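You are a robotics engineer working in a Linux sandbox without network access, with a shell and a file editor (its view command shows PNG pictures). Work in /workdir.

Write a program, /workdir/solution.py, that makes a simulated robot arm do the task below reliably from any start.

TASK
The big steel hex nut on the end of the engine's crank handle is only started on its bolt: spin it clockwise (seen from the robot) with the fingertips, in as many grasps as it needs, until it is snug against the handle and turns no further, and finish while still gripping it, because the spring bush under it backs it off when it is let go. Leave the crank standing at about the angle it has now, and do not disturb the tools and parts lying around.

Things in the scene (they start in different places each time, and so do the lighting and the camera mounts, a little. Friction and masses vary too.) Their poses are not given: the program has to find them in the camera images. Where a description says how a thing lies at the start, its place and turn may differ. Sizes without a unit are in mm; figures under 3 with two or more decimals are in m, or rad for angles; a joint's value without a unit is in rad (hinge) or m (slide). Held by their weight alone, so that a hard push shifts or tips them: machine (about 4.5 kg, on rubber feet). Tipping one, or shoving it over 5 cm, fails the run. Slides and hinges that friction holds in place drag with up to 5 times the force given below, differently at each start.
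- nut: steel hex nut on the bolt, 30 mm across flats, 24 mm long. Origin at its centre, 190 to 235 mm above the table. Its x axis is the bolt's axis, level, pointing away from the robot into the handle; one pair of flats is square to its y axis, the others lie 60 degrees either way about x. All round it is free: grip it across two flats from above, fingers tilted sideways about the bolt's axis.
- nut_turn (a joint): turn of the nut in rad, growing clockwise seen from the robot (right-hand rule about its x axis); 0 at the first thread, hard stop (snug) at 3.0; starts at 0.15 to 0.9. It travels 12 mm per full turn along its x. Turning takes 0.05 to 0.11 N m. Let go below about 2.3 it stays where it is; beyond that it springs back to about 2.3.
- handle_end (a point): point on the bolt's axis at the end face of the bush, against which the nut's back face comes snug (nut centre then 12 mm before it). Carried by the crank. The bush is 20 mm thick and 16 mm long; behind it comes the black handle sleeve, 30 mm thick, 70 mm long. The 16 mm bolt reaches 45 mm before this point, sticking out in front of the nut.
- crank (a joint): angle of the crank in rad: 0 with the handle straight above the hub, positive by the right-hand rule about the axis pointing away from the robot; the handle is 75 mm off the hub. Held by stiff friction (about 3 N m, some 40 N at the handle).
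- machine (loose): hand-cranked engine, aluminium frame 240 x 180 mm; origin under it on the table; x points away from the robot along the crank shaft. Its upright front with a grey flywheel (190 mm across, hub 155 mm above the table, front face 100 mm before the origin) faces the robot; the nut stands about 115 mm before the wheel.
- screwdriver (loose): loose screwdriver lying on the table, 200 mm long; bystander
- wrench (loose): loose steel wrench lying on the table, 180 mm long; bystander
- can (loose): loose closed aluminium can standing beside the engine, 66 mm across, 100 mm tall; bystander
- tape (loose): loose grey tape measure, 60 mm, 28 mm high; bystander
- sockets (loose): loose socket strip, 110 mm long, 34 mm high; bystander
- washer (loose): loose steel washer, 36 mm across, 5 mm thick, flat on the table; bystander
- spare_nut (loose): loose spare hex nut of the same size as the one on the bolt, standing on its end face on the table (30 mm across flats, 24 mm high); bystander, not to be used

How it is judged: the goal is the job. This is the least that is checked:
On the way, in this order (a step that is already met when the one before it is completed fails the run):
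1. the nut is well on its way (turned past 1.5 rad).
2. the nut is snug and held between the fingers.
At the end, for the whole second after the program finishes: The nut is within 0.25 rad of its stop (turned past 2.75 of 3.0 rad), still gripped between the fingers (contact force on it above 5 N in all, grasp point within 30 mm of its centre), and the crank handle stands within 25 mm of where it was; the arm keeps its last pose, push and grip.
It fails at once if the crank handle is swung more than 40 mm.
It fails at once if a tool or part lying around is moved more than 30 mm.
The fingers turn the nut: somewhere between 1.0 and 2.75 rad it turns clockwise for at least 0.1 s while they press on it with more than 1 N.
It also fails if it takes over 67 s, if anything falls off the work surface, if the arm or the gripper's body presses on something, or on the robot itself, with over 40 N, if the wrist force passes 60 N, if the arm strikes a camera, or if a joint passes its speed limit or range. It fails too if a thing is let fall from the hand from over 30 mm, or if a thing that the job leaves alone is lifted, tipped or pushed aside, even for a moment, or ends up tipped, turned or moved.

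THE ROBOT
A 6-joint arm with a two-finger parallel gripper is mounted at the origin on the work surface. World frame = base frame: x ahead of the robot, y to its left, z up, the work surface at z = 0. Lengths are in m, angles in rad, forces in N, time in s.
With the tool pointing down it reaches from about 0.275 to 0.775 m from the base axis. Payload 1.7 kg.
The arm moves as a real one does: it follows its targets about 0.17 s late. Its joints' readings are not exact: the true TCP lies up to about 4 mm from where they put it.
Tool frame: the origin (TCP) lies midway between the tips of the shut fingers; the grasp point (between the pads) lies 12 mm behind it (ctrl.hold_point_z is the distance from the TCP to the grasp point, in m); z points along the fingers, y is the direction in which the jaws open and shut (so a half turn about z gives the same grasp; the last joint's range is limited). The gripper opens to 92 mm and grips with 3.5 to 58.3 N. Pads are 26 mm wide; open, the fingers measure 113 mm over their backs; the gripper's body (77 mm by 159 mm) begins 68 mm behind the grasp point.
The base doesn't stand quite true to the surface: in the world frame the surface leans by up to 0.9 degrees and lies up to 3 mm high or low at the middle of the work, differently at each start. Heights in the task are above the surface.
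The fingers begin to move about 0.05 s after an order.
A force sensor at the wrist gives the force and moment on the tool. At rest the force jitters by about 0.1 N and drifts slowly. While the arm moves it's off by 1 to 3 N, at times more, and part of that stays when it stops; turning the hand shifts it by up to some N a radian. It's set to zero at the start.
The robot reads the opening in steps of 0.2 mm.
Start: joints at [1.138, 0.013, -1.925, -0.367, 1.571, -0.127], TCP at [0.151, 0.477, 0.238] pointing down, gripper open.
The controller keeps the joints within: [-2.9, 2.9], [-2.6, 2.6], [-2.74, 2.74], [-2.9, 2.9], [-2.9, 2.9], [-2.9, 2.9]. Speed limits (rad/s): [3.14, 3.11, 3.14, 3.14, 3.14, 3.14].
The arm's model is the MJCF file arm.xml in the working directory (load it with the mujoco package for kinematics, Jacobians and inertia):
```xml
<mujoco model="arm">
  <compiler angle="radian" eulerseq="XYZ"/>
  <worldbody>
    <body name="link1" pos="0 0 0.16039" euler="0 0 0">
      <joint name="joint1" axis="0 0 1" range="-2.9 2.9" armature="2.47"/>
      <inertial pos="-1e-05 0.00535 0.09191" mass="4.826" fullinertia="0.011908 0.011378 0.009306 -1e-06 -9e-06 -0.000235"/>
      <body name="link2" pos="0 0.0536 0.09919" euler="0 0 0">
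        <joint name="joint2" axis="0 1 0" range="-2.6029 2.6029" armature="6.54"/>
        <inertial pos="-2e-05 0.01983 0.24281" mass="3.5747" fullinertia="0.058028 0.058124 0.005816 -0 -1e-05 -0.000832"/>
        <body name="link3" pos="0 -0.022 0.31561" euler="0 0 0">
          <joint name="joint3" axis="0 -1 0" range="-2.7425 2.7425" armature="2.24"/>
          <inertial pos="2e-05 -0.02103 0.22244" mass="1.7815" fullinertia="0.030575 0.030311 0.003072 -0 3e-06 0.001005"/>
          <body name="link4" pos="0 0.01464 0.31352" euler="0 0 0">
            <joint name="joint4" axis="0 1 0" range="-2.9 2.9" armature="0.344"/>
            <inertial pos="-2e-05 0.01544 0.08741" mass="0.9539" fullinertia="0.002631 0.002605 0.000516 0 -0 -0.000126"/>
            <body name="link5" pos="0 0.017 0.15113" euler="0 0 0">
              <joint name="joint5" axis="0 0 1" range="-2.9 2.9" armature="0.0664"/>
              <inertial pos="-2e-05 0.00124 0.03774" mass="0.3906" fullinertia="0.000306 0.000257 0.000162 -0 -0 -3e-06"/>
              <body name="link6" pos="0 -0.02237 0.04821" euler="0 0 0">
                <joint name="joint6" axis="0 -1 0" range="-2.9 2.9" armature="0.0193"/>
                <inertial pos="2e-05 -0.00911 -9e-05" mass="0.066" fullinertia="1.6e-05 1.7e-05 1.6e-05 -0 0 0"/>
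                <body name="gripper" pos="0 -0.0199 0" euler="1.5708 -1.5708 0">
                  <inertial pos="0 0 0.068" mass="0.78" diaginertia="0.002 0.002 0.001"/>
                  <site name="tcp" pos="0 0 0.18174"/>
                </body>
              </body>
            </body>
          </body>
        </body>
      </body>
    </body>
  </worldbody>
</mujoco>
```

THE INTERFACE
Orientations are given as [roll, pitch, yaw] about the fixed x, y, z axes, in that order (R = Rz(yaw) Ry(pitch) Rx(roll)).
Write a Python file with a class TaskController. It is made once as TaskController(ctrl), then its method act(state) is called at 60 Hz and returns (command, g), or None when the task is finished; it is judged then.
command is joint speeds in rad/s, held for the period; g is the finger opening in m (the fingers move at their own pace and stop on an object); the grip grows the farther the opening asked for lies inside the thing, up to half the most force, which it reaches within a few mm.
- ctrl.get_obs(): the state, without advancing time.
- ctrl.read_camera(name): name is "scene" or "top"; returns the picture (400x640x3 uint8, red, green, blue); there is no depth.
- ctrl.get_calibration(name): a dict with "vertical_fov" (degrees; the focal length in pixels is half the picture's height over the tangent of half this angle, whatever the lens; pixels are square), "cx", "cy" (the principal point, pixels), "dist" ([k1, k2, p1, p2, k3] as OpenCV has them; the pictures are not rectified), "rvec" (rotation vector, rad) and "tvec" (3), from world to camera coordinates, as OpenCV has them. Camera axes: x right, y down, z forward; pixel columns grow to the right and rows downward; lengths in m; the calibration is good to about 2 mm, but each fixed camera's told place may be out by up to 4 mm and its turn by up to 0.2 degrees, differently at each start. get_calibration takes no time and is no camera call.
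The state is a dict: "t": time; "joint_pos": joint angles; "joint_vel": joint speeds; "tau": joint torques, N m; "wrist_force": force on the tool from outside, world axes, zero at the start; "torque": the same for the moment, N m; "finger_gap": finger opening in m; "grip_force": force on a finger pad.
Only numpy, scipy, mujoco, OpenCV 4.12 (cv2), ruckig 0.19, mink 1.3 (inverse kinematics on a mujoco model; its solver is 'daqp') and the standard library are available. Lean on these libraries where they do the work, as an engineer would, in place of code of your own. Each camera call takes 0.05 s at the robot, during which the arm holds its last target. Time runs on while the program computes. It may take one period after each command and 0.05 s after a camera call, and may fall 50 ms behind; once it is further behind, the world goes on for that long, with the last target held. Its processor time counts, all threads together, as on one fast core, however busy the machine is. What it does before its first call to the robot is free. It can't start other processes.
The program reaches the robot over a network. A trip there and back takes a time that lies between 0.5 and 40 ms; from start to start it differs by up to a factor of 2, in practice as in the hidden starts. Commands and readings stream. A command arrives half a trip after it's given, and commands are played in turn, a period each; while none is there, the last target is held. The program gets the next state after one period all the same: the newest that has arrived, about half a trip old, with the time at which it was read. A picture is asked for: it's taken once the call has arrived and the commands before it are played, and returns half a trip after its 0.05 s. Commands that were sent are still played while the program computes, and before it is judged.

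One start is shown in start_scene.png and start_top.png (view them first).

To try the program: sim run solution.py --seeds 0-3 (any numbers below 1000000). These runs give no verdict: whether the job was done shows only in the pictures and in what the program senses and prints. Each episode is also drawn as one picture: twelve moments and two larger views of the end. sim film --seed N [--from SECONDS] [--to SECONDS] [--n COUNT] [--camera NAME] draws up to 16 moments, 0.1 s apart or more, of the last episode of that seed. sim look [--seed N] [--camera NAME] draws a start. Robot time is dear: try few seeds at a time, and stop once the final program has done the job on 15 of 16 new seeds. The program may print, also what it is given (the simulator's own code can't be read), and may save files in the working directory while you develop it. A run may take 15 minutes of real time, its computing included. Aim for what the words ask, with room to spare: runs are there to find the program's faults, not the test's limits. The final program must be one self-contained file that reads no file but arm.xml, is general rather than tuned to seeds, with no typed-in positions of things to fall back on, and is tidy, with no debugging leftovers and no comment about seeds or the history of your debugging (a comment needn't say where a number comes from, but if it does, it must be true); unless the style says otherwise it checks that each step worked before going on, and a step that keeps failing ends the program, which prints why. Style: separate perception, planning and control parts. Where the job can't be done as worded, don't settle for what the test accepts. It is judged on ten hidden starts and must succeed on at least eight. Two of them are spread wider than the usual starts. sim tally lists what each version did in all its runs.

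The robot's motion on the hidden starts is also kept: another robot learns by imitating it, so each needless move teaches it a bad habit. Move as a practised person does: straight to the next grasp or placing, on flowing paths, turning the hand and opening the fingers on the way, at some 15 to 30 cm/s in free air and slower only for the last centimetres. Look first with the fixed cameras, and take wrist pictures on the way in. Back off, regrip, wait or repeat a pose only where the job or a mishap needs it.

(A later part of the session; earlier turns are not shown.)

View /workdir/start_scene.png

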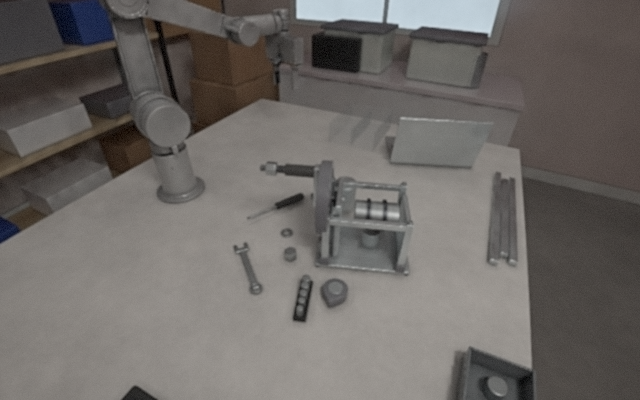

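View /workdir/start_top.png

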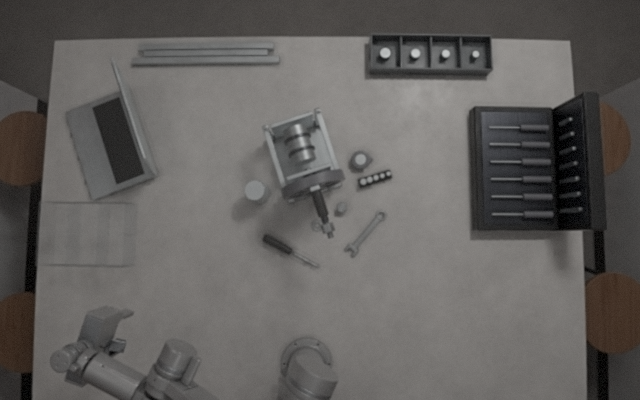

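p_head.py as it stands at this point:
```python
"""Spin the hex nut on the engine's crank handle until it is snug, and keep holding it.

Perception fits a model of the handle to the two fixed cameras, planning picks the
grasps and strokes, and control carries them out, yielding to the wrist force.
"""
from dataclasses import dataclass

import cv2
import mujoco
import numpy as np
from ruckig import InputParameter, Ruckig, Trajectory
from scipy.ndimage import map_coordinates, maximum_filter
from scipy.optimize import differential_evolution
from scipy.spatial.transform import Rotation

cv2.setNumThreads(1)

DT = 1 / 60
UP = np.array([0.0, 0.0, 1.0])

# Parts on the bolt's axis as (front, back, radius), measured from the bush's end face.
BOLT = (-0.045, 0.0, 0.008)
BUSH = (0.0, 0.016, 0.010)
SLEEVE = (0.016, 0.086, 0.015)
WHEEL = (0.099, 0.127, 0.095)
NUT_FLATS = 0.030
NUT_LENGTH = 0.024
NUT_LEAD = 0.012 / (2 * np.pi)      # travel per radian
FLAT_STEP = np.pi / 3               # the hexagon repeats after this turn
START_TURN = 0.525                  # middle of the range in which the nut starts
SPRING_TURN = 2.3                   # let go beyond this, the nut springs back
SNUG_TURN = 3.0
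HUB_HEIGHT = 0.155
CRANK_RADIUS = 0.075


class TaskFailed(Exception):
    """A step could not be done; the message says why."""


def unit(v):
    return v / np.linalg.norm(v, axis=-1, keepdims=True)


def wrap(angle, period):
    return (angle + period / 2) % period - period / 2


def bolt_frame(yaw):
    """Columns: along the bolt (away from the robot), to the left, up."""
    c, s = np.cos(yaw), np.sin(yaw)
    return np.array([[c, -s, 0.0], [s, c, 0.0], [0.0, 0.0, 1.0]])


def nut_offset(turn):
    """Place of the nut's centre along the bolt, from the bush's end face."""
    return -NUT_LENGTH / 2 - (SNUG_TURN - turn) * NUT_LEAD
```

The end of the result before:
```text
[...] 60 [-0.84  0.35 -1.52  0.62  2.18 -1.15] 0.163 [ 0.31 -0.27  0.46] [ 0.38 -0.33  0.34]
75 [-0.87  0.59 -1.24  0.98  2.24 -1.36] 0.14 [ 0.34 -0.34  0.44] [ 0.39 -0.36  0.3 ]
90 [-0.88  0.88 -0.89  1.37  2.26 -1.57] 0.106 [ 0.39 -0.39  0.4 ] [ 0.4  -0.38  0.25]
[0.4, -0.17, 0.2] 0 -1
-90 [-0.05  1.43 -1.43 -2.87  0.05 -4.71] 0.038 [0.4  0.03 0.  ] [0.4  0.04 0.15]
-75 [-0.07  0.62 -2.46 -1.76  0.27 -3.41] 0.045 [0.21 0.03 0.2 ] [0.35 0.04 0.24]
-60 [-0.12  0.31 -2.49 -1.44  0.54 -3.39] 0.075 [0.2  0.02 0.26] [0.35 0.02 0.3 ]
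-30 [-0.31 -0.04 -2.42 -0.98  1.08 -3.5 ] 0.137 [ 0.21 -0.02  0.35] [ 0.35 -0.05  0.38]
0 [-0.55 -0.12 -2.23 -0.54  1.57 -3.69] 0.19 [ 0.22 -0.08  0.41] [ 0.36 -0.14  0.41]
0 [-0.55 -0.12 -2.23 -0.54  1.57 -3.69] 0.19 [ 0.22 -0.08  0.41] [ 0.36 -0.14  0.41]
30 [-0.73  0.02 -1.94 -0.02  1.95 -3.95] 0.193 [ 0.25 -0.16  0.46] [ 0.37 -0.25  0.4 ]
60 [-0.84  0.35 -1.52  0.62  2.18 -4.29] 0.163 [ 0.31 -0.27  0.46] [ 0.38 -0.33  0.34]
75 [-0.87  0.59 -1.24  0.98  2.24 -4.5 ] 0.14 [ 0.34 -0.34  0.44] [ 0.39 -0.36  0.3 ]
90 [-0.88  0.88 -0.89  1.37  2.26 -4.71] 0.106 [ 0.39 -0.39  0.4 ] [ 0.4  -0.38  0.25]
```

```bash
cd /workdir; mkdir -p logs; cat > p_plan.py <<'E'
# ------------------------------------------------------------------ planning

class Arm:
    """Kinematics of the grasp point between the pads."""

    def __init__(self, hold_point_z):
        self.model = mujoco.MjModel.from_xml_path("arm.xml")
        self.model.site("tcp").pos[2] -= abs(hold_point_z)
        self.data = mujoco.MjData(self.model)
        self.site = self.model.site("tcp").id

    def pose(self, q):
        self.data.qpos[:] = q
        mujoco.mj_kinematics(self.model, self.data)
        site = self.data.site(self.site)
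        return site.xpos.copy(), site.xmat.reshape(3, 3).copy()

    def jacobian(self, q):
        self.pose(q)
        mujoco.mj_comPos(self.model, self.data)
        jacobian = np.zeros((6, 6))
        mujoco.mj_jacSite(self.model, self.data, jacobian[:3], jacobian[3:], self.site)
        return jacobian

    def solve(self, q, point, rotation, steps=4):
        """Joint angles near q for the pose, and the error that is left."""
        for _ in range(steps):
            at, facing = self.pose(q)
            error = np.r_[point - at, Rotation.from_matrix(rotation @ facing.T).as_rotvec()]
            if np.linalg.norm(error) < 1e-6:
                break
            jacobian = self.jacobian(q)
            step = jacobian.T @ np.linalg.solve(jacobian @ jacobian.T + 1e-5 * np.eye(6), error)
            q = q + step / max(1.0, np.abs(step).max() / 0.3)
        return q, np.linalg.norm(error)

    def comfortable(self, q):
        """Well within the joint ranges, far from singular, the wrist high and off the base."""
        if np.any(np.abs(q) > self.model.jnt_range[:, 1] - 0.15):
            return False
        if np.linalg.svd(self.jacobian(q), compute_uv=False)[-1] < 0.07:
            return False
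        wrist = self.data.body("link4").xpos
        return wrist[2] > 0.20 and np.hypot(*wrist[:2]) > 0.19


def hand_rotation(yaw, tilt):
    """The hand over the bolt with its jaws across it, tilted clockwise about its axis."""
    return Rotation.from_euler("xz", [np.pi + tilt, yaw]).as_matrix()


def tilt_range(arm, q, centre, yaw):
    """The least and greatest tilt through which the arm can swing the hand about the nut."""
    upright, error = arm.solve(q, centre, hand_rotation(yaw, 0.0), steps=40)
    if error > 1e-3 or not arm.comfortable(upright):
        raise TaskFailed("the nut is out of the arm's reach")
    limits = []
    for sign in (-1, 1):
        q, limit = upright, 0.0
        for tilt in sign * np.linspace(0, MOST_TILT, 26)[1:]:
            q, error = arm.solve(q, centre, hand_rotation(yaw, tilt))
            if error > 1e-3 or not arm.comfortable(q):
                break
            limit = tilt
        limits.append(limit)
    return limits


def profile(distance, speed, acceleration, jerk):
    """Places, one per period, of a smooth move from rest to rest."""
    move = InputParameter(1)
    move.current_position, move.target_position = [0.0], [float(distance)]
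    move.max_velocity, move.max_acceleration, move.max_jerk = [speed], [acceleration], [jerk]
    trajectory = Trajectory(1)
    Ruckig(1).calculate(move, trajectory)
    times = np.minimum(np.arange(1, trajectory.duration / DT + 1) * DT, trajectory.duration)
    return np.array([trajectory.at_time(t)[0][0] for t in times])


def approach_path(start, start_rotation, goal, goal_rotation):
    """Poses, one per period, on a curve that ends running along the fingers onto the nut."""
    back = -goal_rotation[:, 2]
    knots = np.array([start, start + 0.25 * (goal - start) + 0.06 * UP,
                      goal + 0.17 * back + 0.02 * UP, goal + 0.09 * back, goal])
    curve = BPoly(knots[:, None], [0, 1])(np.linspace(0, 1, 300))
    run = np.r_[0, np.cumsum(np.linalg.norm(np.diff(curve, axis=0), axis=1))]
    places = profile(run[-1], 0.28, 0.45, 1.5)
    points = np.column_stack([np.interp(places, run, column) for column in curve.T])
    share = np.minimum(places / (run[-1] - 0.04), 1)
    turning = Slerp([0, 1], Rotation.from_matrix([start_rotation, goal_rotation]))
    return zip(points, turning(share ** 2 * (3 - 2 * share)).as_matrix())

MOST_TILT=1.25

E
sed -i 's/^from scipy.spatial.transform import Rotation/from scipy.spatial.transform import Rotation, Slerp/; s/^from scipy.ndimage/from scipy.interpolate import BPoly\nfrom scipy.ndimage/' p_head.py
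cat > x1.py <<'E'
import pickle
class TaskController:
    def __init__(s,ctrl):
        s.c=ctrl;s.arm=Arm(ctrl.hold_point_z);s.gen=s.run();s.log=[];s.ph=0;s.ex=np.zeros(4)
    def act(s,st):
        s.st=st
        r=next(s.gen,None)
        if r is None: pickle.dump((s.log,s.h.__dict__),open('logs/last.pkl','wb'))
        else: s.log.append(dict(st,q=s.q.copy(),g=r[1],ph=s.ph,ex=s.ex))
        return r
    def go(s,p,R,g):
        q,_=s.arm.solve(s.q,p,R);v=(q-s.q)/DT;s.q=q;return v,g
    def run(s):
        V=[View([s.c.read_camera(n) for _ in range(2)],s.c.get_calibration(n)) for n in('top','scene')]
        s.h=h=refine_handle(V,locate_handle(*V))
        s.q=np.array(s.st['joint_pos']);c=h.end+h.frame[:,0]*nut_offset(h.turn)
        lo,hi=tilt_range(s.arm,s.q,c,h.yaw);a=lo+(h.roll-lo)%FLAT_STEP;print(h,h.turn,lo,hi,a)
        for p,R in approach_path(*s.arm.pose(s.q),c,hand_rotation(h.yaw,a)): yield s.go(p,R,.056)
        for i in range(30): yield s.go(p,R,.056)
        turn=h.turn
        for k in range(2):
            s.ph+=1
            F0=np.mean([l['wrist_force'] for l in s.log[-8:]],0)
            def adm(gain):
                F=s.st['wrist_force']-F0;n=np.linalg.norm(F);return gain*F*max(0,1-.7/n)*DT
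            for g in np.r_[np.linspace(.046,.024,90),[.024]*30]:
                c=c+adm(.0004);s.ex=np.r_[c,a];yield s.go(c,R,g)
            s.ph+=1
            D=1.9-turn if k==0 else 3.3-turn
            a0=a
            for d in profile(D,.5,1.5,6):
                a=a0+d;c=c+adm(.0004);R=hand_rotation(h.yaw,a);s.ex=np.r_[c,a];yield s.go(c+h.frame[:,0]*d*NUT_LEAD,R,g)
                if np.linalg.norm(s.st['wrist_force']-F0)>25 or a>hi: break
            c=c+h.frame[:,0]*d*NUT_LEAD;turn+=d
            for i in range(30): c=c+adm(.0004);yield s.go(c,R,g)
            if k==1:return
            s.ph+=1
            for i in range(20): yield s.go(c,R,.046)
            a0=a
            for d in profile(-FLAT_STEP*(2 if a-2*FLAT_STEP>lo else 1),1,3,12):
                a=a0+d;R=hand_rotation(h.yaw,a);s.ex=np.r_[c,a];yield s.go(c,R,.046)
            for i in range(30): yield s.go(c,R,.046)
E
cat p_head.py p_perc.py p_plan.py x1.py > x.py; sim run x.py --seeds 0; python -c "import matplotlib; print(matplotlib.__version__)"; ls pics
```

```text
seed 0: ran (19.13 s, 0.42 s of it while the program computed)
  peaks (forces smoothed over 0.04 s; joint_speed as a share of its limit): {'wrist_N': 25.51, 'joint_speed': 0.97}
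  printed:
    Handle(end=array([ 0.4969453 , -0.11712266,  0.22152886]), yaw=np.float64(-0.031838824438866375), crank=np.float64(0.6315945611957606), roll=np.float64(0.4903113755790288)) 0.9059143655798658 -1.2000000000000002 1.25 -0.5568861756175687
seed 0 drawn, picture: /workdir/pics/film_21_0.png
1 run
f0.png
f1.png
film_21_0.png
look_1.png
m_scene.png
m_top.png
q.png
z.png
Traceback (most recent call last):
  File "<string>", line 1, in <module>
    import matplotlib; print(matplotlib.__version__)
    ^^^^^^^^^^^^^^^^^
ModuleNotFoundError: No module named 'matplotlib'
```

View /workdir/pics/film_21_0.png

```bash
cd /workdir; cat > sh.py <<'E'
import pickle,sys
exec(open('p_head.py').read()+open('p_plan.py').read())
L,h=pickle.load(open(sys.argv[1],'rb'));arm=Arm(.0115);B=bolt_frame(h['yaw']);c0=h['end']+B[:,0]*-.016
np.set_printoptions(suppress=True,linewidth=200)
f=lambda v,p=1:' '.join(f'%{p+4}.{p}f'%x for x in v)
print('t ph | tiltcmd tilt | cmd pos(bolt) | act pos | F(tool) | M(tool) | g gap grip')
for l in L[::int(sys.argv[2])]:
    if len(sys.argv)>3 and not float(sys.argv[3])<l['t']<float(sys.argv[4]): continue
    p,R=arm.pose(l['joint_pos']);pc,Rc=arm.pose(l['q'])
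    ti=lambda R:np.arctan2((B.T@R)[1,2],-R[2,2])
    print('%5.2f'%l['t'],l['ph'],'|',f([ti(Rc),ti(R)],2),'|',f((pc-c0)@B*1e3),'|',f((p-c0)@B*1e3),'|',f(l['wrist_force']@R),'|',f(l['torque']@R,2),'|',f([l['g']*1e3,l['finger_gap']*1e3,l['grip_force']]))
E
python sh.py logs/last.pkl 8
```

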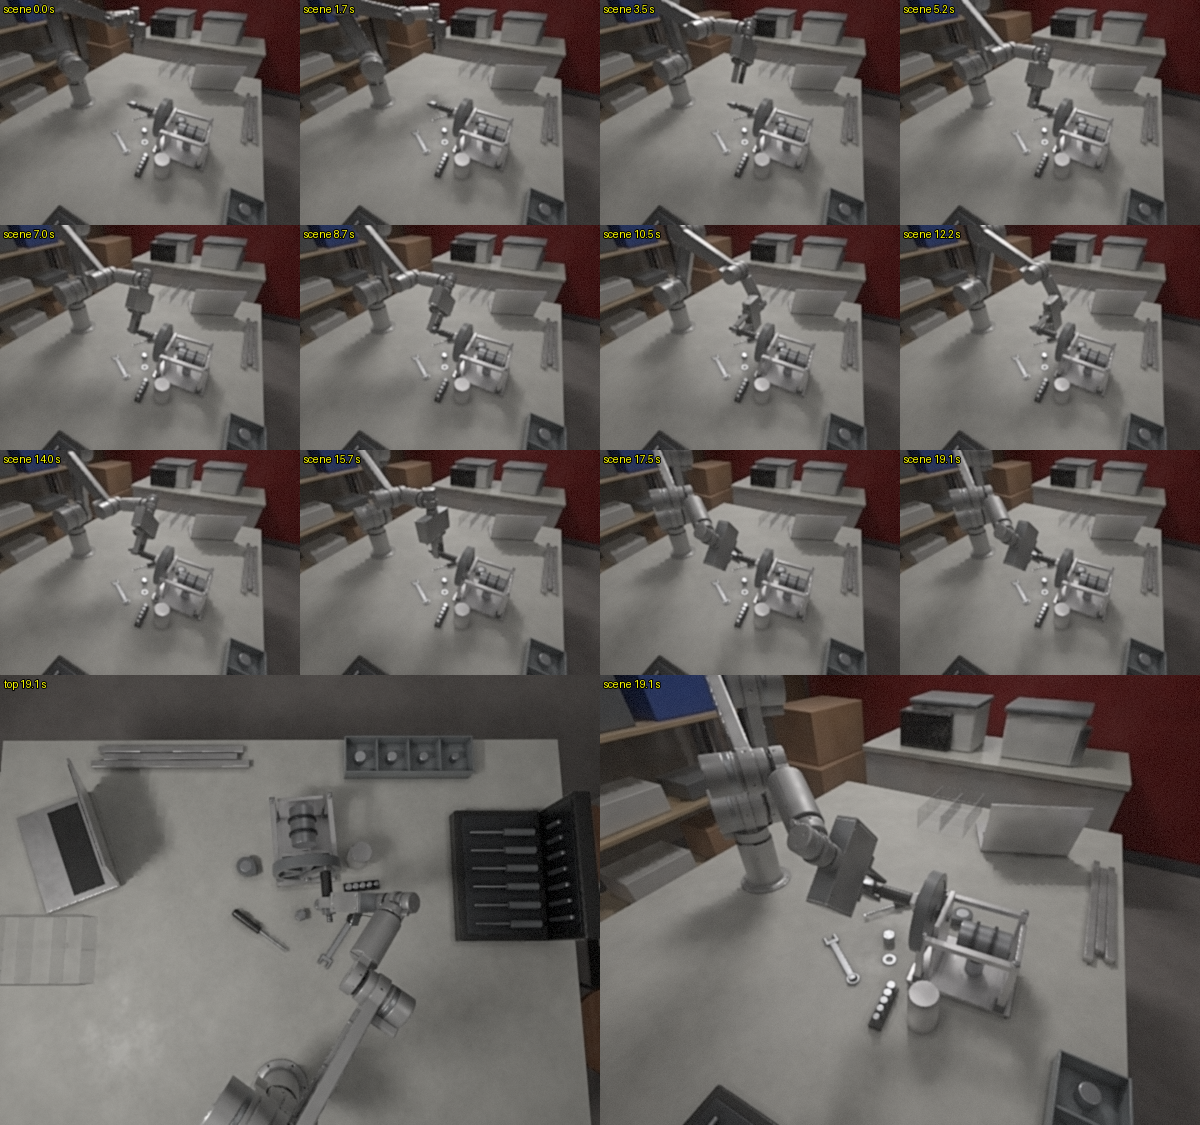

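```text
t ph | tiltcmd tilt | cmd pos(bolt) | act pos | F(tool) | M(tool) | g gap grip
 0.00 0 |  -0.00  -0.00 | -349.3 582.4  27.9 | -349.3 582.4  27.9 |   0.0   0.0   0.0 |  -0.00   0.00  -0.00 |  56.0  92.0   0.0
 0.79 0 |  -0.00  -0.00 | -348.8 581.7  28.2 | -349.2 582.5  28.2 |  -0.0   0.0   0.0 |   0.01  -0.01  -0.01 |  56.0  81.2   0.0
 0.93 0 |  -0.00  -0.00 | -346.4 577.7  29.6 | -349.2 582.5  28.2 |  -0.0  -0.0   0.2 |   0.01   0.02  -0.01 |  56.0  58.2   0.0
 1.06 0 |  -0.00   0.00 | -340.4 567.9  33.0 | -347.7 580.9  30.1 |   0.5  -0.5   0.1 |   0.03   0.03  -0.00 |  56.0  56.1   0.0
 1.19 0 |  -0.01  -0.00 | -330.1 551.7  38.5 | -342.9 572.4  32.4 |   0.3  -0.3   0.2 |   0.02   0.03   0.01 |  56.0  55.9   0.0
 1.32 0 |  -0.01  -0.00 | -315.4 529.0  45.7 | -333.8 557.9  37.0 |   0.2  -0.9   0.3 |   0.03   0.00  -0.01 |  56.0  55.9   0.0
 1.46 0 |  -0.03  -0.01 | -297.1 501.3  53.9 | -320.6 537.9  43.7 |   0.1  -0.2   0.6 |   0.01   0.02   0.01 |  56.0  55.9   0.0
 1.59 0 |  -0.05  -0.02 | -276.9 471.4  62.1 | -303.6 512.4  51.6 |   0.6  -0.7  -0.3 |   0.02   0.02   0.00 |  56.0  55.9   0.0
 1.73 0 |  -0.08  -0.04 | -256.3 441.2  69.7 | -284.2 483.7  60.0 |   0.8   0.0   0.3 |   0.03   0.01  -0.01 |  56.0  55.9   0.0
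 1.86 0 |  -0.12  -0.07 | -235.6 410.9  76.7 | -263.8 453.8  68.0 |  -0.3   1.0   0.4 |   0.05   0.02  -0.00 |  56.0  55.9   0.0
 1.99 0 |  -0.16  -0.10 | -214.8 380.6  83.1 | -243.2 423.7  75.3 |   0.4   0.1  -0.1 |   0.05   0.04  -0.00 |  56.0  55.9   0.0
 2.12 0 |  -0.20  -0.14 | -193.9 350.2  88.7 | -222.9 392.9  80.7 |  -0.1  -0.4  -0.2 |   0.08   0.04   0.01 |  56.0  55.9   0.0
 2.26 0 |  -0.25  -0.19 | -173.0 319.6  93.6 | -202.6 362.3  85.4 |   0.7   0.4  -0.5 |   0.12   0.06  -0.00 |  56.0  55.9   0.0
 2.39 0 |  -0.30  -0.23 | -152.1 288.9  97.7 | -181.7 331.9  90.9 |  -0.4   0.4   0.7 |   0.14   0.06   0.01 |  56.0  55.9   0.0
 2.52 0 |  -0.35  -0.28 | -131.3 258.1 100.7 | -161.0 301.3  96.4 |  -0.7   0.0   0.2 |   0.16   0.06   0.01 |  56.0  55.9   0.0
 2.66 0 |  -0.39  -0.33 | -110.7 227.0 102.5 | -140.5 270.5 101.4 |   0.5   0.5   0.1 |   0.18   0.06   0.02 |  56.0  55.9   0.0
 2.79 0 |  -0.44  -0.37 | -90.3 195.8 102.8 | -120.8 239.3 102.8 |   0.9   0.1   1.0 |   0.20   0.07  -0.01 |  56.0  55.9   0.0
 2.92 0 |  -0.47  -0.42 | -70.3 164.3 101.2 | -100.3 208.4 103.9 |   1.3   1.0   0.6 |   0.23   0.07   0.01 |  56.0  55.9   0.0
 3.06 0 |  -0.50  -0.46 | -51.0 132.6  96.9 | -80.1 177.2 103.2 |   0.7   1.0  -0.5 |   0.24   0.07   0.01 |  56.0  55.9   0.0
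 3.19 0 |  -0.53  -0.49 | -33.0 100.9  89.0 | -60.5 145.8 100.2 |   0.4   1.3   0.2 |   0.25   0.05   0.01 |  56.0  55.9   0.0
 3.33 0 |  -0.54  -0.51 | -17.3  70.0  75.7 | -41.8 114.3  94.2 |   1.5   1.4   1.2 |   0.28   0.04   0.01 |  56.0  55.9   0.0
 3.46 0 |  -0.55  -0.53 |  -6.4  42.9  56.5 | -23.7  83.3  85.6 |   1.0   0.9  -0.1 |   0.29   0.05   0.00 |  56.0  55.9   0.0
 3.59 0 |  -0.56  -0.55 |  -1.5  23.4  35.2 | -10.9  54.7  68.6 |   0.7   0.7   0.3 |   0.28   0.06   0.02 |  56.0  55.9   0.0
 3.73 0 |  -0.56  -0.55 |  -0.2  11.1  17.7 |  -3.8  32.1  47.5 |   0.3   1.1   0.7 |   0.28   0.05   0.01 |  56.0  55.9   0.0
 3.86 0 |  -0.56  -0.56 |  -0.0   3.9   6.2 |  -1.4  16.6  28.1 |   1.1   0.7   0.9 |   0.31   0.05   0.03 |  56.0  55.9   0.0
 3.99 0 |  -0.56  -0.56 |   0.0   0.7   1.1 |  -0.8   7.1  14.2 |   0.7   0.5   0.3 |   0.29   0.02   0.02 |  56.0  55.9   0.0
 4.12 0 |  -0.56  -0.56 |   0.0   0.0   0.0 |  -0.6   2.0   6.5 |   0.8   1.1   1.0 |   0.28   0.03   0.00 |  56.0  55.9   0.0
 4.26 0 |  -0.56  -0.56 |   0.0   0.0   0.0 |   0.0   0.4   3.2 |   1.1   1.0   0.6 |   0.31   0.03   0.03 |  56.0  55.9   0.0
 4.39 0 |  -0.56  -0.56 |   0.0   0.0   0.0 |   0.3   0.0   1.9 |   0.6   0.6   0.7 |   0.31   0.03   0.03 |  56.0  55.9   0.0
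 4.53 0 |  -0.56  -0.56 |   0.0   0.0   0.0 |   0.3   0.0   1.3 |   0.8   0.6   0.4 |   0.30   0.03   0.01 |  56.0  55.9   0.0
 4.66 0 |  -0.56  -0.56 |   0.0   0.0   0.0 |   0.3   0.0   0.9 |   0.7   0.8   0.5 |   0.29   0.03   0.01 |  56.0  55.9   0.0
 4.79 1 |  -0.56  -0.56 |   0.0   0.0   0.0 |   0.3  -0.0   0.7 |   0.7   0.8   0.6 |   0.31   0.03   0.01 |  44.5  51.7   0.0
 4.92 1 |  -0.56  -0.56 |   0.0   0.0   0.0 |   0.2  -0.0   0.6 |   0.7   0.7   0.6 |   0.32   0.05   0.02 |  42.5  44.5   0.0
 5.06 1 |  -0.56  -0.56 |   0.0   0.0   0.0 |   0.2  -0.0   0.5 |   0.7   0.6   0.6 |   0.31   0.05   0.03 |  40.6  42.2   0.0
 5.19 1 |  -0.56  -0.56 |   0.0   0.0   0.0 |   0.2  -0.0   0.5 |   0.7   0.8   0.5 |   0.29   0.03   0.02 |  38.6  40.3   0.0
 5.33 1 |  -0.56  -0.56 |   0.0   0.0   0.0 |   0.2  -0.0   0.5 |   0.7   0.7   0.5 |   0.32   0.03   0.02 |  36.6  38.4   0.0
 5.46 1 |  -0.56  -0.56 |   0.0   0.0   0.0 |   0.2  -0.0   0.5 |   0.6   0.5   0.6 |   0.39   0.04   0.00 |  34.6  36.3   0.2
 5.59 1 |  -0.56  -0.55 |   0.0   0.1  -0.0 |   0.2   0.4   0.0 |   1.7  -3.7  -0.7 |   1.15   0.26   0.01 |  32.7  34.4   2.2
 5.72 1 |  -0.56  -0.55 |   0.1   0.4  -0.1 |   0.2   1.0  -0.5 |   3.1  -7.9  -2.2 |   1.99   0.45  -0.03 |  30.7  32.5   4.5
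 5.86 1 |  -0.56  -0.55 |   0.3   0.9  -0.3 |   0.2   1.0  -0.8 |   4.8  -8.1  -2.1 |   1.90   0.79  -0.11 |  28.7  30.8  27.1
 5.99 1 |  -0.56  -0.55 |   0.5   1.3  -0.3 |   0.2   1.0  -0.8 |   4.1  -7.3  -3.5 |   1.75   0.67  -0.10 |  26.7  30.8  28.5
 6.12 1 |  -0.56  -0.55 |   0.6   1.7  -0.3 |   0.2   1.0  -0.9 |   3.4  -6.4  -4.9 |   1.59   0.53  -0.11 |  24.7  30.8  28.5
 6.26 1 |  -0.56  -0.55 |   0.7   2.2  -0.3 |   0.2   1.0  -0.9 |   3.1  -6.0  -5.4 |   1.54   0.49  -0.12 |  24.0  30.8  28.5
 6.39 1 |  -0.56  -0.55 |   0.8   2.5  -0.2 |   0.2   1.1  -0.9 |   2.6  -4.4  -3.9 |   1.23   0.38  -0.13 |  24.0  30.8  28.5
 6.53 1 |  -0.56  -0.55 |   0.9   2.8  -0.2 |   0.2   1.2  -0.8 |   2.4  -3.7  -2.3 |   1.10   0.37  -0.15 |  24.0  30.8  28.4
 6.66 1 |  -0.56  -0.55 |   1.0   3.0  -0.2 |   0.2   1.2  -0.8 |   3.4  -3.0  -1.5 |   0.97   0.55  -0.14 |  24.0  30.8  28.4
 6.79 2 |  -0.56  -0.56 |   1.1   3.1  -0.2 |   0.2   1.4  -0.8 |   2.0  -0.9   1.1 |   0.63   0.34  -0.13 |  24.0  30.8  28.3
 6.92 2 |  -0.54  -0.56 |   1.1   3.1  -0.2 |   0.3   1.5  -0.7 |  -0.2   1.0   2.9 |   0.25  -0.05  -0.14 |  24.0  30.8  28.2
 7.06 2 |  -0.50  -0.55 |   0.9   2.8  -0.2 |   0.5   1.9  -0.8 |  -9.8  12.5   1.5 |  -2.04  -1.96  -0.13 |  24.0  30.8  28.3
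 7.19 2 |  -0.48  -0.53 |   0.0   2.3   0.5 |   0.8   1.7  -0.9 | -18.2  14.9  -6.9 |  -2.46  -3.59  -0.12 |  24.0  30.8  28.5
 7.33 2 |  -0.48  -0.50 |  -0.5   1.9   0.8 |   0.4   1.8  -0.7 |  -1.3   9.8   4.4 |  -1.53  -0.39  -0.14 |  24.0  30.8  28.3
 7.46 2 |  -0.48  -0.49 |  -0.4   1.4   0.7 |   0.3   2.1  -0.6 |   2.3   7.3   5.3 |  -1.07   0.34  -0.12 |  24.0  30.8  28.3
 7.59 2 |  -0.48  -0.49 |  -0.3   1.1   0.7 |   0.2   2.1  -0.7 |   2.8   6.6   4.2 |  -0.92   0.41  -0.10 |  24.0  30.8  28.3
 7.72 3 |  -0.48  -0.48 |  -0.3   1.0   0.7 |   0.3   2.6  -1.1 |   0.6  -0.1   0.7 |   0.32   0.04   0.02 |  46.0  35.0   0.0
 7.86 3 |  -0.48  -0.48 |  -0.3   1.0   0.7 |   0.4   2.7  -0.5 |   1.0   0.8   0.3 |   0.27   0.05   0.02 |  46.0  45.4   0.0
 7.99 3 |  -0.48  -0.48 |  -0.3   1.0   0.7 |   0.3   2.0   0.7 |   0.6   1.0   0.6 |   0.24   0.03   0.02 |  46.0  46.0   0.0
 8.12 3 |  -0.50  -0.48 |  -0.3   1.0   0.7 |   0.3   1.5   1.2 |   0.8   0.7   0.4 |   0.24   0.04   0.02 |  46.0  46.0   0.0
 8.26 3 |  -0.55  -0.49 |  -0.3   1.0   0.7 |  -0.0  -0.1   2.0 |   1.2   1.0   0.7 |   0.28   0.04   0.01 |  46.0  46.0   0.0
 8.39 3 |  -0.65  -0.53 |  -0.3   1.0   0.7 |   0.2  -1.8   5.0 |   0.7   1.3   0.1 |   0.27   0.03   0.01 |  46.0  46.0   0.0
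 8.53 3 |  -0.77  -0.61 |  -0.3   1.0   0.7 |  -0.0  -2.0   5.1 |   0.6   0.3   0.5 |   0.32   0.03   0.02 |  46.0  46.0   0.0
 8.66 3 |  -0.91  -0.73 |  -0.3   1.0   0.7 |  -0.2  -1.8   4.3 |   0.9   0.1   0.8 |   0.59   0.04   0.00 |  46.0  46.0   0.4
 8.79 3 |  -1.04  -0.85 |  -0.3   1.0   0.7 |  -0.4  -1.4   3.5 |   1.3  -1.1  -0.8 |   0.79   0.06   0.00 |  46.0  46.0   0.8
 8.93 3 |  -1.17  -0.98 |  -0.3   1.0   0.7 |  -0.3  -1.1   3.4 |  -0.9  -1.4  -1.3 |   1.00  -0.21  -0.02 |  46.0  46.0   1.1
 9.06 3 |  -1.31  -1.12 |  -0.3   1.0   0.7 |  -1.7  -1.5   2.2 |   0.2   0.7   1.1 |   0.55   0.01   0.03 |  46.0  46.0   0.0
 9.19 3 |  -1.42  -1.25 |  -0.3   1.0   0.7 |  -2.9  -1.8   0.4 |   1.0   0.4   1.5 |   0.57   0.04   0.02 |  46.0  46.0   0.0
 9.32 3 |  -1.50  -1.37 |  -0.3   1.0   0.7 |  -1.7  -1.5   0.0 |   0.2  -1.0   1.1 |   0.70  -0.06   0.02 |  46.0  46.0   0.0
 9.46 3 |  -1.53  -1.45 |  -0.3   1.0   0.7 |  10.3   0.1   6.2 |  -9.8  -9.8   2.6 |   2.50  -1.99  -0.19 |  46.0  46.2   5.1
 9.59 3 |  -1.53  -1.49 |  -0.3   1.0   0.7 |  21.5   1.0   9.1 | -15.2  -7.0   4.5 |   1.86  -3.17  -0.30 |  46.0  46.0   9.8
 9.72 3 |  -1.53  -1.51 |  -0.3   1.0   0.7 |  23.5   0.9   7.7 |  -9.8 -11.3   2.6 |   2.66  -2.02  -0.18 |  46.0  46.2   8.7
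 9.86 3 |  -1.53  -1.51 |  -0.3   1.0   0.7 |  23.0   1.1   7.5 |  -4.8 -15.1   3.1 |   3.44  -1.09  -0.04 |  46.0  46.2   8.8
 9.99 3 |  -1.53  -1.51 |  -0.3   1.0   0.7 |  23.8   1.6   9.0 |  -6.9 -12.7   5.6 |   2.90  -1.50  -0.15 |  46.0  46.2   7.8
10.12 4 |  -1.53  -1.51 |  -0.3   1.0   0.7 |  24.0   1.6   9.2 |  -6.1 -13.6   5.5 |   3.06  -1.38  -0.12 |  45.5  46.2   7.8
10.26 4 |  -1.53  -1.51 |  -0.2   1.1   0.6 |  24.2   1.7   9.3 |  -4.0 -15.8   5.1 |   3.51  -0.94  -0.05 |  43.5  45.4   8.2
10.39 4 |  -1.53  -1.51 |  -0.2   1.1   0.6 |  25.2   2.4   9.7 |  -5.6 -14.1   5.2 |   3.16  -1.30  -0.11 |  41.6  43.5   7.5
10.53 4 |  -1.53  -1.52 |  -0.0   1.1   0.5 |  25.9   2.9  10.0 |  -3.9 -15.3   4.8 |   3.45  -0.99  -0.08 |  39.6  41.4   8.0
10.66 4 |  -1.53  -1.52 |   0.1   1.1   0.4 |  26.6   3.4  10.3 |  -2.8 -16.3   4.7 |   3.63  -0.84  -0.05 |  37.6  39.5   8.1
10.79 4 |  -1.53  -1.52 |   0.4   1.2   0.2 |  27.3   3.8  10.5 |  -2.1 -16.8   3.9 |   3.76  -0.61  -0.02 |  35.6  37.6   8.5
10.93 4 |  -1.53  -1.52 |   0.7   1.3  -0.0 |  27.8   4.1  10.5 |  -0.2 -18.8   3.4 |   4.12  -0.27   0.04 |  33.6  35.7   9.4
11.06 4 |  -1.53  -1.52 |   1.2   1.5  -0.3 |  28.4   4.3  10.4 |   1.3 -20.0   2.9 |   4.36  -0.03   0.10 |  31.7  33.5  10.0
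11.19 4 |  -1.53  -1.52 |   1.5   1.6  -0.5 |  28.8   4.4  10.2 |  -3.9 -15.8   3.9 |   3.50  -0.97  -0.06 |  29.7  32.1  28.6
11.32 4 |  -1.53  -1.52 |   1.5   1.6  -0.6 |  28.7   4.4   9.9 |  -7.0 -13.0   4.6 |   2.98  -1.53  -0.07 |  27.7  32.1  29.2
11.46 4 |  -1.53  -1.52 |   1.5   1.6  -0.6 |  28.7   4.4   9.8 |  -8.0 -11.7   4.9 |   2.76  -1.78  -0.08 |  25.7  32.1  29.6
11.59 4 |  -1.53  -1.52 |   1.5   1.7  -0.5 |  28.7   4.4   9.8 |  -8.0 -11.7   4.8 |   2.76  -1.75  -0.08 |  24.0  32.1  29.6
11.72 4 |  -1.53  -1.52 |   1.4   1.7  -0.5 |  28.7   4.4   9.8 |  -7.7 -12.1   4.8 |   2.81  -1.68  -0.07 |  24.0  32.1  29.5
11.86 4 |  -1.53  -1.52 |   1.4   1.7  -0.5 |  28.7   4.4   9.8 |  -7.3 -12.4   4.6 |   2.87  -1.62  -0.07 |  24.0  32.1  29.4
11.99 4 |  -1.53  -1.52 |   1.4   1.7  -0.5 |  28.7   4.4   9.8 |  -7.0 -12.7   4.6 |   2.94  -1.58  -0.09 |  24.0  32.1  29.3
12.12 5 |  -1.53  -1.52 |   1.4   1.7  -0.5 |  28.7   4.4   9.9 |  -6.9 -12.8   4.7 |   2.95  -1.55  -0.08 |  24.0  32.1  29.3
12.26 5 |  -1.52  -1.52 |   1.4   1.7  -0.5 |  28.7   4.4   9.9 |  -7.1 -12.9   4.6 |   2.95  -1.58  -0.06 |  24.0  32.1  29.3
12.39 5 |  -1.50  -1.51 |   1.1   1.8  -0.2 |  29.4   4.6   9.1 | -14.2  -6.2   4.2 |   1.67  -2.93   0.05 |  24.0  31.9  31.1
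12.53 5 |  -1.45  -1.49 |   1.3   1.9  -0.3 |  30.6   4.9  12.2 |   7.0 -25.4   0.9 |   5.26   1.07   0.16 |  24.0  32.1  30.0
12.66 5 |  -1.38  -1.45 |   2.2   2.2  -0.8 |  26.3   5.3  15.4 |   5.1 -24.2   3.2 |   4.92   0.49  -0.06 |  24.0  32.1  33.7
12.79 5 |  -1.32  -1.39 |   2.9   2.4  -1.3 |  21.4   6.5  17.2 |   3.8 -23.6   5.0 |   4.67   0.22  -0.02 |  24.0  31.9  37.6
12.93 5 |  -1.25  -1.33 |   3.7   2.6  -1.8 |  19.4   7.3  18.5 |   4.8 -23.6   6.6 |   4.62   0.26   0.02 |  24.0  31.9  39.8
13.06 5 |  -1.18  -1.26 |   4.5   2.8  -2.3 |  19.1   7.3  19.4 |   4.8 -22.9   8.4 |   4.45   0.20   0.02 |  24.0  31.9  41.7
13.19 5 |  -1.12  -1.20 |   5.2   3.0  -2.7 |  19.6   7.3  20.0 |   2.8 -20.7   9.6 |   3.91  -0.29  -0.02 |  24.0  31.9  44.2
13.32 5 |  -1.05  -1.14 |   5.7   3.1  -3.1 |  20.5   6.9  20.9 |  -2.4 -15.9   9.8 |   2.90  -1.47  -0.12 |  24.0  31.9  48.1
13.46 5 |  -0.98  -1.07 |   6.0   3.2  -3.2 |  21.4   6.4  21.7 |  -6.2 -11.8  10.0 |   1.97  -2.38  -0.21 |  24.0  31.9  51.8
13.59 5 |  -0.92  -1.01 |   6.1   3.3  -3.3 |  22.2   5.8  22.2 |  -7.7 -10.3  11.5 |   1.55  -2.68  -0.23 |  24.0  31.9  53.4
13.72 5 |  -0.85  -0.95 |   6.2   3.3  -3.3 |  22.8   5.5  22.3 |  -8.4  -9.1  11.2 |   1.44  -2.70  -0.27 |  24.0  31.9  49.4
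13.86 5 |  -0.78  -0.88 |   6.2   3.3  -3.4 |  22.9   5.1  21.9 |  -8.8  -7.9  11.5 |   1.20  -2.81  -0.14 |  24.0  31.9  48.4
13.99 5 |  -0.72  -0.82 |   6.2   3.4  -3.4 |  23.2   4.7  21.7 |  -9.3  -7.1  12.0 |   1.08  -2.89  -0.12 |  24.0  31.9  46.6
14.12 5 |  -0.65  -0.76 |   6.3   3.4  -3.4 |  24.6   4.4  22.9 |  -9.2  -6.5  11.7 |   1.02  -2.77  -0.27 |  24.0  31.9  45.0
14.26 5 |  -0.58  -0.69 |   6.3   3.5  -3.4 |  25.4   3.9  23.3 |  -8.7  -6.0  13.1 |   0.82  -2.76  -0.09 |  24.0  31.9  46.4
14.39 5 |  -0.52  -0.63 |   6.4   3.5  -3.4 |  26.3   3.3  23.5 |  -8.5  -5.0  13.3 |   0.66  -2.72  -0.03 |  24.0  31.9  45.4
14.53 5 |  -0.45  -0.57 |   6.4   3.6  -3.5 |  27.1   2.7  23.7 |  -8.3  -4.5  13.2 |   0.50  -2.68   0.06 |  24.0  31.9  44.7
14.66 5 |  -0.38  -0.50 |   6.5   3.6  -3.5 |  28.1   2.1  24.1 |  -9.1  -3.5  12.5 |   0.47  -2.55   0.01 |  24.0  31.9  41.3
14.79 5 |  -0.32  -0.44 |   6.5   3.7  -3.5 |  28.9   1.4  24.3 |  -8.1  -2.8  13.0 |   0.30  -2.45   0.15 |  24.0  31.9  41.1
14.93 5 |  -0.25  -0.38 |   6.6   3.8  -3.5 |  29.6   0.7  24.3 |  -7.8  -2.1  14.0 |   0.20  -2.30   0.21 |  24.0  31.9  38.0
15.06 5 |  -0.18  -0.31 |   6.7   3.8  -3.5 |  30.2  -0.2  24.1 |  -7.8  -1.3  13.5 |  -0.05  -2.29   0.29 |  24.0  31.9  38.0
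15.19 5 |  -0.12  -0.25 |   6.8   4.0  -3.5 |  31.5  -0.5  24.6 |  -7.4  -1.7  11.6 |   0.40  -1.80   0.04 |  24.0  32.1  27.0
15.32 5 |  -0.05  -0.19 |   6.8   4.1  -3.4 |  31.8  -1.6  24.3 |  -8.8   0.1  12.3 |  -0.11  -2.08   0.10 |  24.0  31.9  27.9
15.46 5 |   0.02  -0.13 |   6.8   4.2  -3.4 |  32.2  -2.6  23.8 |  -8.3   0.8  11.8 |  -0.31  -2.06   0.25 |  24.0  31.9  27.9
15.59 5 |   0.08  -0.06 |   6.9   4.3  -3.3 |  32.7  -3.4  23.6 |  -7.2   1.6  12.7 |  -0.37  -1.81   0.33 |  24.0  31.9  28.0
15.72 5 |   0.15   0.00 |   7.1   4.4  -3.4 |  33.2  -3.8  24.1 |  -2.0   1.1  17.2 |  -0.39  -0.76   0.48 |  24.0  31.6  28.0
15.86 5 |   0.22   0.06 |   7.6   4.6  -3.6 |  33.8  -4.3  24.6 |  -2.3   1.8  17.0 |  -0.56  -0.74   0.56 |  24.0  31.6  28.1
15.99 5 |   0.28   0.13 |   7.8   4.7  -3.7 |  34.2  -5.9  23.8 |  -5.0   4.8  13.9 |  -1.10  -1.23   0.57 |  24.0  31.6  28.1
16.12 5 |   0.35   0.19 |   7.9   4.8  -3.7 |  34.6  -7.1  22.9 |  -7.3   6.0  11.9 |  -1.38  -1.74   0.66 |  24.0  31.6  28.0
16.26 5 |   0.42   0.25 |   8.0   4.8  -3.7 |  34.8  -8.2  21.7 |  -7.8   7.3  11.1 |  -1.68  -1.84   0.72 |  24.0  31.6  27.9
16.39 5 |   0.48   0.32 |   8.1   4.8  -3.7 |  34.9  -9.1  20.4 |  -8.8   8.0   9.9 |  -1.82  -1.93   0.68 |  24.0  31.4  28.1
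16.52 5 |   0.55   0.38 |   8.1   4.8  -3.6 |  35.0 -10.0  19.0 |  -6.5   9.0  10.5 |  -2.17  -1.55   0.68 |  24.0  31.4  28.3
16.66 5 |   0.62   0.44 |   8.1   4.9  -3.6 |  35.0 -10.8  17.5 |  -9.4   8.8   8.5 |  -2.14  -2.11   0.73 |  24.0  31.4  28.3
16.79 5 |   0.68   0.51 |   8.1   4.9  -3.5 |  35.1 -11.5  16.0 | -10.7   8.7   6.9 |  -2.13  -2.39   0.69 |  24.0  31.4  28.5
16.93 5 |   0.74   0.57 |   8.1   4.9  -3.4 |  35.0 -12.3  14.3 | -10.0   9.9   7.0 |  -2.37  -2.31   0.73 |  24.0  31.4  28.5
17.06 5 |   0.78   0.63 |   7.9   4.9  -3.3 |  34.9 -13.0  12.8 | -10.6   9.8   5.7 |  -2.39  -2.42   0.69 |  24.0  31.4  28.7
17.19 5 |   0.79   0.67 |   7.7   4.9  -3.2 |  34.9 -13.6  11.5 | -11.1   9.9   5.7 |  -2.44  -2.48   0.70 |  24.0  31.4  28.7
17.32 5 |   0.79   0.69 |   7.5   5.0  -3.1 |  34.7 -13.8  10.9 | -11.0  10.2   5.8 |  -2.52  -2.43   0.71 |  24.0  31.4  28.7
17.46 5 |   0.79   0.70 |   7.4   5.0  -3.1 |  34.6 -13.7  10.9 |  -8.7  11.8   6.9 |  -2.81  -1.97   0.72 |  24.0  31.4  28.7
17.59 5 |   0.79   0.70 |   7.3   5.0  -3.1 |  34.5 -13.5  11.0 |  -7.0  12.9   7.9 |  -3.03  -1.67   0.70 |  24.0  31.4  28.7
17.73 5 |   0.79   0.70 |   7.3   5.0  -3.1 |  34.5 -13.5  10.9 |  -6.7  13.3   8.2 |  -3.11  -1.57   0.72 |  24.0  31.4  28.7
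```

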